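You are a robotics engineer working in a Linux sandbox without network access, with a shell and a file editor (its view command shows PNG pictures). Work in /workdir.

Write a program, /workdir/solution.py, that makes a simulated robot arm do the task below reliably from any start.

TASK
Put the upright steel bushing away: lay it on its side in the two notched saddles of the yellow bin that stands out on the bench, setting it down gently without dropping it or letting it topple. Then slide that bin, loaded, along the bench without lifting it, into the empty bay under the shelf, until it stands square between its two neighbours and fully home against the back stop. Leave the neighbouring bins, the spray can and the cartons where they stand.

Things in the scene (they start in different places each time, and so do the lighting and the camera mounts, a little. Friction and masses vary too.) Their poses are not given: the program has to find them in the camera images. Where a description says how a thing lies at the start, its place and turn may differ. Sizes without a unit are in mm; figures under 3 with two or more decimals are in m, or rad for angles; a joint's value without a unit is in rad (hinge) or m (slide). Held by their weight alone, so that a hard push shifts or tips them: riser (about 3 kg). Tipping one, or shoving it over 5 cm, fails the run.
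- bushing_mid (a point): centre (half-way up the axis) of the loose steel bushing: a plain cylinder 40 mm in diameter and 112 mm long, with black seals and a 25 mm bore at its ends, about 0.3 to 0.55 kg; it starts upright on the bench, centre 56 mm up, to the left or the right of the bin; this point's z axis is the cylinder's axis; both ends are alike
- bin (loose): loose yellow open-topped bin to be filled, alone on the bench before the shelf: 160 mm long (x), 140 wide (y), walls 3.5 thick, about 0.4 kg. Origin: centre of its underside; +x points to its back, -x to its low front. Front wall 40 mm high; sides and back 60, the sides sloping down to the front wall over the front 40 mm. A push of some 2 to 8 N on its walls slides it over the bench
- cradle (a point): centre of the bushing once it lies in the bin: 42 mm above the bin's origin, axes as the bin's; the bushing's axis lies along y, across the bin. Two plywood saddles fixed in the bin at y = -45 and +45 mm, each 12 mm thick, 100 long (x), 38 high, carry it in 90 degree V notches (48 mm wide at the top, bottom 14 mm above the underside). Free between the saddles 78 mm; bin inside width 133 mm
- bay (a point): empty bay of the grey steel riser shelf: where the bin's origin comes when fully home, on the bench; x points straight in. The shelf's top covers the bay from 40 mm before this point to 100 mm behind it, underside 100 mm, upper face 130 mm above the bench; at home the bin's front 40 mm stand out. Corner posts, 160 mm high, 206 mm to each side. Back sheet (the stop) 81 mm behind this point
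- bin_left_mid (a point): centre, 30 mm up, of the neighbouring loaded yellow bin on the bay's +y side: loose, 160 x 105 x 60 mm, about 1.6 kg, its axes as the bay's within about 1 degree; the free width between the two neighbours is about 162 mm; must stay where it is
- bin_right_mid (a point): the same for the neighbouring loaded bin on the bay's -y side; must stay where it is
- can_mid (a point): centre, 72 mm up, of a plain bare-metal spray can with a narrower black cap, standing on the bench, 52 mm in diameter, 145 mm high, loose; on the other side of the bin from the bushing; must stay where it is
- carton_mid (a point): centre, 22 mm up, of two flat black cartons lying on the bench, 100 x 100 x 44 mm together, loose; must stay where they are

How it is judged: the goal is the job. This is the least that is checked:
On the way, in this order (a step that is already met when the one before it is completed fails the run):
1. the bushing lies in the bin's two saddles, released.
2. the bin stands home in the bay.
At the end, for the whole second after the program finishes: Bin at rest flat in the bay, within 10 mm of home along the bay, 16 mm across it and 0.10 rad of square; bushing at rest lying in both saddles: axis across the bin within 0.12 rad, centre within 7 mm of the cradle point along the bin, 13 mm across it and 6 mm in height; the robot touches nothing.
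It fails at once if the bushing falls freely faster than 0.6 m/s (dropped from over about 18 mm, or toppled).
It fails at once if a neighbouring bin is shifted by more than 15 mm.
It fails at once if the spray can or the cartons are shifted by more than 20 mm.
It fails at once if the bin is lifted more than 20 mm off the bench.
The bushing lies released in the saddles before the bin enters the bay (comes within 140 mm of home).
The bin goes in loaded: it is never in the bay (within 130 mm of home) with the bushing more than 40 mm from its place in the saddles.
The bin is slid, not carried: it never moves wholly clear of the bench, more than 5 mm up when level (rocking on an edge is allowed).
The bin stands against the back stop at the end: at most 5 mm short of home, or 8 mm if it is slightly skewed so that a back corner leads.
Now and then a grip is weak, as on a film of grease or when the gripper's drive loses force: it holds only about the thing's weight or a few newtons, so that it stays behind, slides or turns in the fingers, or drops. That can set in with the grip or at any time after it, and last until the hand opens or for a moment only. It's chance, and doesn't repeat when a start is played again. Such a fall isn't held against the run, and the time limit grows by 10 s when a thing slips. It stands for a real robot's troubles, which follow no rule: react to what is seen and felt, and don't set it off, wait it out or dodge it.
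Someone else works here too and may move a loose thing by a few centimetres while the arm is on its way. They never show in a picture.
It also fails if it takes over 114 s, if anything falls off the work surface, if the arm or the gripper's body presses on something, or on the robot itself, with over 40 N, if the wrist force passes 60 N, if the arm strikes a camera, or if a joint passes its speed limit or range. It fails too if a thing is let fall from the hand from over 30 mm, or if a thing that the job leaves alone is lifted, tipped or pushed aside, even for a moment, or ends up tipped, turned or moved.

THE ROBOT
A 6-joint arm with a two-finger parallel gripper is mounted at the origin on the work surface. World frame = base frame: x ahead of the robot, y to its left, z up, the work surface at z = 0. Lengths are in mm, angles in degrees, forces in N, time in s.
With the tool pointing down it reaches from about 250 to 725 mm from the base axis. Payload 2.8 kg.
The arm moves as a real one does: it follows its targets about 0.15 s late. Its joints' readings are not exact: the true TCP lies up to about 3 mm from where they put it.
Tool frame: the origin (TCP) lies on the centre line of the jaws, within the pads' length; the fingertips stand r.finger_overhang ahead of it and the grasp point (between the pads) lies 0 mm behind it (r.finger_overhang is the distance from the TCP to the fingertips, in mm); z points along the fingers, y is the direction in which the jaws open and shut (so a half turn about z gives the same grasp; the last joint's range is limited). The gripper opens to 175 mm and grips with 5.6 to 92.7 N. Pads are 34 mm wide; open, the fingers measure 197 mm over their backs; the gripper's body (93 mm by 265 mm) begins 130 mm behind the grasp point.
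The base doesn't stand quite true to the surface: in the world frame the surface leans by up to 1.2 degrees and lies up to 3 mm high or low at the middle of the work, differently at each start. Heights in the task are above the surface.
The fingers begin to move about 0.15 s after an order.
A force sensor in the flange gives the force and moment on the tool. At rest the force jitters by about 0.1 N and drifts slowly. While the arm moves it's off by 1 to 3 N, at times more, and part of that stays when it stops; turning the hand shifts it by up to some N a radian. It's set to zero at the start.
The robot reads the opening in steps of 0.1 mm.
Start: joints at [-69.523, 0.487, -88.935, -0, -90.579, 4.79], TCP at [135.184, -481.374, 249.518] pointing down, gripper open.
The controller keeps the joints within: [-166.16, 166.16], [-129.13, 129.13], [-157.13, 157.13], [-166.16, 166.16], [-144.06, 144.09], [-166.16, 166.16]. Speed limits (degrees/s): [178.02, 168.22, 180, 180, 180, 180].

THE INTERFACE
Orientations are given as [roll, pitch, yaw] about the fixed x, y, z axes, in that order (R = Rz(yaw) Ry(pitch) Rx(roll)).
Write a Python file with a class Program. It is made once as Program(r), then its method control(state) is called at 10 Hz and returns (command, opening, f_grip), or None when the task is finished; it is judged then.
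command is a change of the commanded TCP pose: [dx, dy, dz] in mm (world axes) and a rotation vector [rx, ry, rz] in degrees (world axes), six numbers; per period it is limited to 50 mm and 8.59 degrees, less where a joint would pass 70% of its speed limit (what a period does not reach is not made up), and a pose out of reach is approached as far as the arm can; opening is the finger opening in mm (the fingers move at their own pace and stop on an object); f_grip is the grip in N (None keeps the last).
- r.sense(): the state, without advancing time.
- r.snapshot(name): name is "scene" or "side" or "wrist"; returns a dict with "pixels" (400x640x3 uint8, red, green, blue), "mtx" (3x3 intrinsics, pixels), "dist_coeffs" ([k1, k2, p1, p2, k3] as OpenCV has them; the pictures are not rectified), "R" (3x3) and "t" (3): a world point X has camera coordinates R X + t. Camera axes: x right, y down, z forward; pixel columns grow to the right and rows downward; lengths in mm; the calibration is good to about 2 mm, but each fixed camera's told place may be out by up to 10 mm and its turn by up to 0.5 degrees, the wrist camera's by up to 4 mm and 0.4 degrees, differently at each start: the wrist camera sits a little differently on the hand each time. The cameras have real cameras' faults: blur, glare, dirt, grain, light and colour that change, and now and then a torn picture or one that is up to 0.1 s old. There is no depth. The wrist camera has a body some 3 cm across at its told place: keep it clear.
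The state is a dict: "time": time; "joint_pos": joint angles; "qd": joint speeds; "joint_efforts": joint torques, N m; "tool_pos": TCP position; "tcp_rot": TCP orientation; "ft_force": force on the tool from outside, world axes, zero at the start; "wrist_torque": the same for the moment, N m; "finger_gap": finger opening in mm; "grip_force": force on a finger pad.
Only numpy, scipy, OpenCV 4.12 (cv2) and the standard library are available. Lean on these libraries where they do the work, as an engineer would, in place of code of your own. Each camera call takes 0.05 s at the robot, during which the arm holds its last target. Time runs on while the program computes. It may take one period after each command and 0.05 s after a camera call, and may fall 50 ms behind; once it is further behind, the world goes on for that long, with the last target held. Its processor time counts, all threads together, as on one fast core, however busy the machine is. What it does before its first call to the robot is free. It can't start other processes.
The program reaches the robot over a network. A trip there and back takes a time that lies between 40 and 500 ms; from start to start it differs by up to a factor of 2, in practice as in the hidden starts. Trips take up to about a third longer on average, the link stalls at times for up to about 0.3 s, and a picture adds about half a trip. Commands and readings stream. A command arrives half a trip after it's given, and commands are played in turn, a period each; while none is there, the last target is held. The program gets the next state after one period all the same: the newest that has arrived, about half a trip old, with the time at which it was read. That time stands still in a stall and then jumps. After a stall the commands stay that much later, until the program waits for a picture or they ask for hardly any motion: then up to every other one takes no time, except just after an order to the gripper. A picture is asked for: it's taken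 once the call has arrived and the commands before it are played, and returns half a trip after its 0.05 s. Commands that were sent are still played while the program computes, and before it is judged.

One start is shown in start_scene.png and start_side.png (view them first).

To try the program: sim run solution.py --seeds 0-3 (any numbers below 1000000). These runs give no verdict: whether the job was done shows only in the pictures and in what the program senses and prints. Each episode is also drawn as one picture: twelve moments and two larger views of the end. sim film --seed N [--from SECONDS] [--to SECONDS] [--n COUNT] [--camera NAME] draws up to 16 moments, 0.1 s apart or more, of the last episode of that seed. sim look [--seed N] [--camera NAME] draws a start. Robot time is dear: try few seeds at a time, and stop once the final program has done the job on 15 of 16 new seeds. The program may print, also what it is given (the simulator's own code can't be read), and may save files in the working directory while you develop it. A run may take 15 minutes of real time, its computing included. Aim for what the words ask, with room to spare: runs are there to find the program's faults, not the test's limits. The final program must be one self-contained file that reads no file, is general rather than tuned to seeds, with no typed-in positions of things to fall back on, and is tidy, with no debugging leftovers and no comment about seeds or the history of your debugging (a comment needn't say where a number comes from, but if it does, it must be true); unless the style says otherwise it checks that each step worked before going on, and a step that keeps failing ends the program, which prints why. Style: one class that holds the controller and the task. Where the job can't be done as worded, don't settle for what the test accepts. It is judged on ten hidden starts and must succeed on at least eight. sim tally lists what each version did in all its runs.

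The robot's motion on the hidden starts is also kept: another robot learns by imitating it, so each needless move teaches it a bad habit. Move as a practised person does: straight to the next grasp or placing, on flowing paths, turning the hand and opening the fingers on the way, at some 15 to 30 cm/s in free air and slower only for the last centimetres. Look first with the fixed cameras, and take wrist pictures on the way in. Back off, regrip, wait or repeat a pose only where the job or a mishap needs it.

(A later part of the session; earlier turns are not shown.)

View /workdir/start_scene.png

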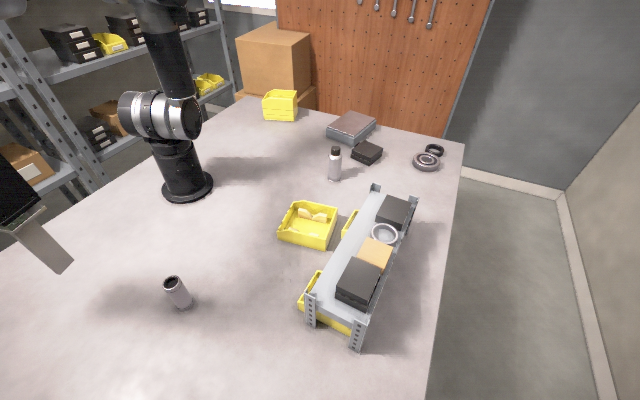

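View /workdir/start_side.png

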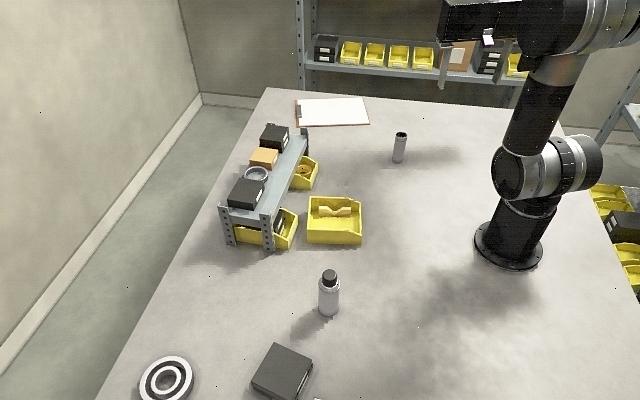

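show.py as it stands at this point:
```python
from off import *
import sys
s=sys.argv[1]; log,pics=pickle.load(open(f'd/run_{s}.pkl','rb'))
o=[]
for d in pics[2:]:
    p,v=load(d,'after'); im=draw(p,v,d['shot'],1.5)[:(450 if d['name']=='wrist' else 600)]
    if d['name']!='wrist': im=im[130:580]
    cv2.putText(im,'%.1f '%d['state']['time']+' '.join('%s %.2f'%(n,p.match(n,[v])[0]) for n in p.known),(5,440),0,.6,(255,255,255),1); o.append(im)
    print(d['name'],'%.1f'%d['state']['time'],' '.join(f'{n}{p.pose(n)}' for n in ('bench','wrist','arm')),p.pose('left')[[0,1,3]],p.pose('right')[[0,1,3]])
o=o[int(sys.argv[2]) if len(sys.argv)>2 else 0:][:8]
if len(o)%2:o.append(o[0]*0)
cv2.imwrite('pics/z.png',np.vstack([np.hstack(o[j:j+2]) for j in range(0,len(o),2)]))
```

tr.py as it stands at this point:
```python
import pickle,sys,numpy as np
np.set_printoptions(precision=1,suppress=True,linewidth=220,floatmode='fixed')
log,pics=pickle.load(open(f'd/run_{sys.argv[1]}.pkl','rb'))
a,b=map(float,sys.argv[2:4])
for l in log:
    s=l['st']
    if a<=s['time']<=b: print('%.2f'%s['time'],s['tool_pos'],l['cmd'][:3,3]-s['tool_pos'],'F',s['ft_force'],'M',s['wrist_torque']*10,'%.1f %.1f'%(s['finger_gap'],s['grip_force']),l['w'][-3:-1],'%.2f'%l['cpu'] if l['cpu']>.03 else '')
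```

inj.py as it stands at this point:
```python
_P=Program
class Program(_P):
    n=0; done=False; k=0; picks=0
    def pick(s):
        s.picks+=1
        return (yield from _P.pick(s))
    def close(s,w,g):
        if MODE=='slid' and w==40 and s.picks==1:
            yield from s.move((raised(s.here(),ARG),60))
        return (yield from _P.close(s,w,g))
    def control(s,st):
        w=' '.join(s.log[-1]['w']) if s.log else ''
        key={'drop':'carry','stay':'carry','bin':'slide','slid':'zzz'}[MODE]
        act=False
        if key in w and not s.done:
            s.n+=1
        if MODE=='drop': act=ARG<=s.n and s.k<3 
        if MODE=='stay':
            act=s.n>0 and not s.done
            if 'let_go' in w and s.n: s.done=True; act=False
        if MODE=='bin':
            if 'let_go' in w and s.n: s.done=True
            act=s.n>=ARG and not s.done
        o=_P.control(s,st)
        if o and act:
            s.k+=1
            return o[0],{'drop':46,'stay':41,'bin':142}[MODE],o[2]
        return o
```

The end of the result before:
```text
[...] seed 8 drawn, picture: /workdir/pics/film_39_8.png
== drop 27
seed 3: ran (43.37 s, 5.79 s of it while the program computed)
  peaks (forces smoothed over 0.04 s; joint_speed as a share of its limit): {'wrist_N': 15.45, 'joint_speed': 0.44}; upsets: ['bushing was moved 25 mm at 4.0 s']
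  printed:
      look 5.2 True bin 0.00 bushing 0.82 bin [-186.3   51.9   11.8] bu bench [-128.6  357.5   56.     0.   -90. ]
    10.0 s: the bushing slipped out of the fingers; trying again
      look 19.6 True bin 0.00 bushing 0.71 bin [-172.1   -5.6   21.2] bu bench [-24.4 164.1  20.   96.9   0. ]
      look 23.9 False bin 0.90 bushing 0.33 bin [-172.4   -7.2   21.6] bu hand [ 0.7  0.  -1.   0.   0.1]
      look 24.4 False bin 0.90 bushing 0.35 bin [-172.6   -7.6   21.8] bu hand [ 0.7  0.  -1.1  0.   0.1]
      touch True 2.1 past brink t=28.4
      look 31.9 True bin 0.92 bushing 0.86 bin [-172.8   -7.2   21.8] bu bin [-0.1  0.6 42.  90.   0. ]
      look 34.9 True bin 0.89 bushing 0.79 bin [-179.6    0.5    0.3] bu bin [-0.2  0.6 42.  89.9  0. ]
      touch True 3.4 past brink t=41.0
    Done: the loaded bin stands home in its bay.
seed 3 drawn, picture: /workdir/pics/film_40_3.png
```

```bash
cd /workdir; python3 - <<'E'
s=open('inj.py').read()
a=s.index("        return (yield from _P.pick");b=s.index("    def control")
s=s[:a]+'''        p=yield from _P.pick(s)
        if MODE=='slid' and s.picks==1: yield from s.move((raised(s.here(),ARG),60)); yield from s.wait(.3)
        return p
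'''+s[b:]
s=s.replace("if key in w and not s.done:","if key in w and 'close' not in w and not s.done:")
s=s.replace("act=s.n>0 and not s.done","act=s.n>0 and not s.done and (ARG==0 or s.n<ARG)")
open('inj.py','w').write(s)
E
source inj.sh; inj 12 slid 24; python3 show.py 12 >/dev/null; inj 4 stay 7; python3 tr.py 4 5.5 11.5; inj 5 slid 12
```

View /workdir/pics/z.png

```text
== slid 24
seed 12: ran (42.33 s, 2.1 s of it while the program computed)
  peaks (forces smoothed over 0.04 s; joint_speed as a share of its limit): {'wrist_N': 15.0, 'joint_speed': 0.4}
  printed:
      look 4.8 True bin 0.00 bushing 0.68 bin [-217.5  -93.4    2.5] bu bench [-100.9  239.2   56.     0.   -90. ]
      look 10.6 False bin 0.84 bushing 0.00 bin [-216.8  -93.7    2.2] bu hand [ -0.    0.    4.   -0.  -44.9]
      look 11.0 False bin 0.84 bushing -0.03 bin [-216.8  -93.6    2.2] bu hand [  0.1   0.    3.9  -0.  -44.8]
      touch True 10.8 past brink t=17.2
    18.6 s: the bushing has moved too far in the fingers to be laid; trying again
      look 18.9 True bin 0.00 bushing 0.87 bin [-216.8  -93.6    2.2] bu bench [-98.7 236.5  56.    0.  -90. ]
      look 20.1 True bin 0.00 bushing 0.69 bin [-216.8  -93.6    2.2] bu bench [-98.7 236.7  56.    0.  -90. ]
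      look 24.8 True bin 0.82 bushing 0.83 bin [-216.8  -93.5    2.2] bu hand [  3.    0.    3.5   0.  -44. ]
      touch True 2.1 past brink t=26.9
      look 30.4 True bin 0.93 bushing 0.90 bin [-215.9  -93.9    2.2] bu bin [-0.1 -0.1 42.  90.   0. ]
      look 33.7 True bin 0.92 bushing 0.90 bin [-180.8   -4.2    0.1] bu bin [-0.1 -0.3 41.9 90.   0. ]
      touch True 3.5 past brink t=40.0
    Done: the loaded bin stands home in its bay.
seed 12 drawn, picture: /workdir/pics/film_41_12.png
== stay 7
seed 4: ran (43.33 s, 2.01 s of it while the program computed)
  peaks (forces smoothed over 0.04 s; joint_speed as a share of its limit): {'wrist_N': 12.77, 'joint_speed': 0.47}
  printed:
      look 4.3 True bin 0.00 bushing 0.79 bin [-231.1  -26.     1.1] bu bench [  12.  -320.4   56.     0.   -90. ]
      look 9.2 False bin 0.83 bushing -0.01 bin [-234.9   48.9    4.1] bu hand [  0.3  -0.    3.8   0.  -45. ]
      look 9.7 False bin 0.83 bushing -0.04 bin [-235.    48.8    4.1] bu hand [  0.4  -0.    3.8   0.  -45.1]
      touch True 13.6 past brink t=16.6
    18.2 s: the bushing has moved too far in the fingers to be laid; trying again
      look 18.8 True bin 0.00 bushing 0.80 bin [-235.8   48.4    4.1] bu bench [   8.9 -317.4   56.     0.   -90. ]
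      look 20.1 True bin 0.00 bushing 0.81 bin [-235.8   48.4    4.1] bu bench [   8.9 -317.4   56.     0.   -90. ]
      look 25.3 True bin 0.86 bushing 0.90 bin [-236.    48.1    4.2] bu hand [ -0.8   0.1   3.3   0.  -44.3]
      touch True 1.7 past brink t=27.4
      look 31.4 True bin 0.90 bushing 0.73 bin [-235.6   47.5    4.3] bu bin [ 0.   0.3 42.  90.   0. ]
      look 34.6 True bin 0.88 bushing 0.69 bin [-181.    -0.3   -0. ] bu bin [ 0.1  0.2 42.  90.   0. ]
      touch True 3.0 past brink t=40.9
    Done: the loaded bin stands home in its bay.
seed 4 drawn, picture: /workdir/pics/film_42_4.png
5.58 [ 512.7 -323.3   54.9] [-0.1 -0.2 -0.7] F [0.1 2.5 0.6] M [14.7 -0.0 -0.3] 107.1 0.0 ['close:768', 'wait:713'] 
5.67 [ 512.9 -323.3   54.9] [-0.3 -0.2 -0.7] F [-0.2  2.1  0.3] M [14.8  0.1 -0.4] 88.6 0.0 ['close:768', 'wait:713'] 
5.77 [ 513.0 -323.3   54.9] [-0.4 -0.2 -0.7] F [-0.2  2.4  0.3] M [14.9 -0.0 -0.4] 66.1 0.0 ['close:768', 'wait:713'] 
5.84 [ 513.0 -323.3   54.9] [-0.4 -0.2 -0.7] F [-0.1  2.4  0.2] M [14.9  0.1 -0.4] 47.2 0.0 ['close:768', 'wait:713'] 
5.98 [ 512.9 -323.3   54.9] [-0.4 -0.1 -0.3] F [-0.3  3.1  1.5] M [14.3  0.8 -0.5] 39.6 29.9 ['load_bin:808', 'carry:861'] 
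6.08 [ 513.0 -323.3   54.9] [-0.4 -0.1  1.7] F [-0.3  3.7  3.2] M [12.2  1.4 -0.8] 39.6 30.0 ['load_bin:808', 'carry:861'] 
6.17 [ 513.0 -323.5   54.9] [-0.4  0.0  6.2] F [0.2 3.7 3.2] M [11.7 -0.2  0.3] 39.6 29.9 ['load_bin:808', 'carry:861'] 
6.28 [ 512.9 -323.6   54.9] [-0.3  0.2 13.7] F [0.1 3.3 3.7] M [11.4 -0.6  0.7] 39.6 29.9 ['load_bin:808', 'carry:861'] 
6.38 [ 512.9 -323.7   54.9] [-0.2  0.2 23.8] F [0.4 3.3 3.6] M [11.2 -0.8  1.0] 39.6 29.9 ['load_bin:808', 'carry:861'] 
6.47 [ 512.9 -323.7   54.9] [-0.2  0.2 35.3] F [0.7 2.1 2.1] M [11.5 -2.2  1.7] 40.0 3.4 ['load_bin:808', 'carry:861'] 
6.57 [ 512.8 -323.5   55.7] [-0.0  0.1 46.6] F [ 0.3  2.6 -0.4] M [15.7 -0.3 -0.1] 40.8 0.0 ['load_bin:808', 'carry:861'] 
6.68 [ 510.9 -323.7   61.4] [ 1.9  0.8 52.5] F [-0.1  2.0 -1.8] M [16.6 -0.8  0.4] 41.0 0.3 ['load_bin:808', 'carry:861'] 
6.78 [ 511.0 -324.1   71.2] [ 1.8  4.0 53.3] F [-0.3  2.1 -1.3] M [15.2 -0.1 -0.3] 41.0 0.0 ['load_bin:808', 'carry:861'] 
6.88 [ 511.6 -324.6   83.2] [ 1.1 11.9 49.4] F [ 0.4  2.5 -0.3] M [14.9 -0.2 -0.2] 41.0 0.0 ['load_bin:808', 'carry:861'] 
6.97 [ 511.9 -324.9   93.4] [ 0.8 26.2 43.9] F [ 0.7  1.8 -0.5] M [14.9 -0.2 -0.1] 41.0 0.0 ['load_bin:808', 'carry:861'] 
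7.04 [ 512.0 -324.8  102.5] [ 0.5 46.5 36.1] F [-0.1  1.8 -0.0] M [14.6 -0.0 -0.4] 41.0 0.0 ['load_bin:808', 'carry:861'] 
7.17 [ 512.0 -322.3  116.6] [ 0.2 69.1 20.8] F [-0.3  1.4 -3.5] M [20.5  0.0 -0.5] 39.6 30.0 ['load_bin:808', 'carry:861'] 
7.28 [ 512.0 -317.9  125.6] [-0.1 92.0  9.5] F [-0.1  1.5 -3.3] M [20.3  0.1 -0.4] 39.6 30.0 ['load_bin:808', 'carry:861'] 
7.38 [ 511.8 -307.9  132.4] [ -0.2 110.0   0.1] F [-0.5  0.0 -3.8] M [18.2  0.1 -0.4] 39.6 30.0 ['load_bin:808', 'carry:861'] 
7.47 [ 512.1 -293.0  135.6] [ -0.7 122.9  -5.8] F [-0.2  1.5 -2.8] M [17.5 -0.0 -0.2] 39.6 30.0 ['load_bin:808', 'carry:861'] 
7.58 [ 512.0 -270.2  137.0] [ -1.0 128.0  -9.8] F [-0.6  0.8 -3.0] M [14.8 -0.1 -0.3] 39.6 30.0 ['load_bin:808', 'carry:861'] 
7.67 [ 511.7 -247.4  136.2] [ -1.0 133.1 -11.7] F [ 0.6  1.8 -2.3] M [12.6  0.0 -0.3] 39.6 30.0 ['load_bin:808', 'carry:861'] 
7.78 [ 511.4 -218.2  134.1] [ -0.9 131.8 -12.1] F [ 0.3  0.5 -2.4] M [ 9.2 -0.0 -0.2] 39.6 30.0 ['load_bin:808', 'carry:861'] 
7.87 [ 511.1 -195.1  132.1] [ -0.9 136.6 -12.7] F [ 1.0  1.1 -3.1] M [ 6.5  0.3 -0.3] 39.6 30.0 ['load_bin:808', 'carry:861'] 
7.97 [ 511.2 -165.0  131.0] [ -1.3 133.8 -14.3] F [-0.6  1.2 -3.8] M [ 2.2  0.2 -0.2] 39.6 30.0 ['load_bin:808', 'carry:861'] 
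8.08 [ 511.1 -134.9  128.8] [ -1.5 128.8 -14.4] F [-0.3 -0.3 -3.9] M [-1.8  0.3  0.1] 39.6 30.0 ['load_bin:808', 'carry:861'] 
8.18 [ 511.0 -110.0  126.4] [ -1.5 124.4 -14.0] F [ 0.7 -5.2  0.6] M [-14.4  -2.0  -1.1] 39.6 30.0 ['load_bin:808', 'carry:861'] 
8.28 [510.6 -79.6 123.5] [ -1.3 107.9 -12.3] F [ 0.2 -0.3 -2.7] M [-11.7   0.8   0.3] 39.6 30.0 ['load_bin:808', 'carry:861'] 
8.37 [510.2 -56.4 121.1] [ -1.0  92.3 -10.7] F [-1.6  0.8 -4.5] M [-12.1   1.5   0.5] 39.6 30.0 ['load_bin:808', 'carry:861'] 
8.47 [511.5 -27.9 119.6] [-2.3 66.6 -9.4] F [-0.4  0.4 -3.5] M [-15.3   0.4  -0.1] 39.6 30.0 ['load_bin:808', 'carry:861'] 
8.58 [511.6  -2.7 117.2] [-2.4 41.9 -7.1] F [-0.9 -0.6 -4.9] M [-18.0   1.1   0.3] 39.6 30.0 ['load_bin:808', 'carry:861'] 
8.67 [511.2  13.0 115.3] [-2.0 26.2 -5.2] F [ 0.3  0.6 -5.0] M [-20.1   1.4   0.4] 39.6 30.0 ['lay:879', 'look:1047'] 
8.77 [510.9  26.4 113.7] [-1.7 12.7 -3.1] F [ 0.2  0.8 -5.1] M [-21.5   1.3   0.3] 39.6 30.0 ['lay:887', 'put_back:912'] 0.92
== slid 12
seed 5: ran (30.24 s, 1.81 s of it while the program computed)
  peaks (forces smoothed over 0.04 s; joint_speed as a share of its limit): {'wrist_N': 11.76, 'joint_speed': 0.4}
  printed:
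      look 4.9 True bin 0.00 bushing 0.59 bin [-212.5  131.9   12.6] bu bench [-50.1 224.3  56.    0.  -90. ]
      look 10.4 False bin 0.88 bushing -0.06 bin [-210.5  131.9   12.1] bu hand [ -0.2  -0.    3.9  -0.  -45.1]
      look 10.8 False bin 0.89 bushing -0.05 bin [-210.6  131.4   12.2] bu hand [  0.1  -0.    3.7  -0.  -45. ]
      touch True 1.8 past brink t=14.5
      look 18.2 True bin 0.93 bushing 0.72 bin [-209.7  130.6   12.6] bu bin [-0.  2. 42. 90.  0.]
      look 21.7 True bin 0.90 bushing 0.80 bin [-181.1    1.7    0.2] bu bin [-0.1  2.3 41.9 90.   0. ]
      touch True 4.6 past brink t=28.0
    Done: the loaded bin stands home in its bay.
seed 5 drawn, picture: /workdir/pics/film_43_5.png
```

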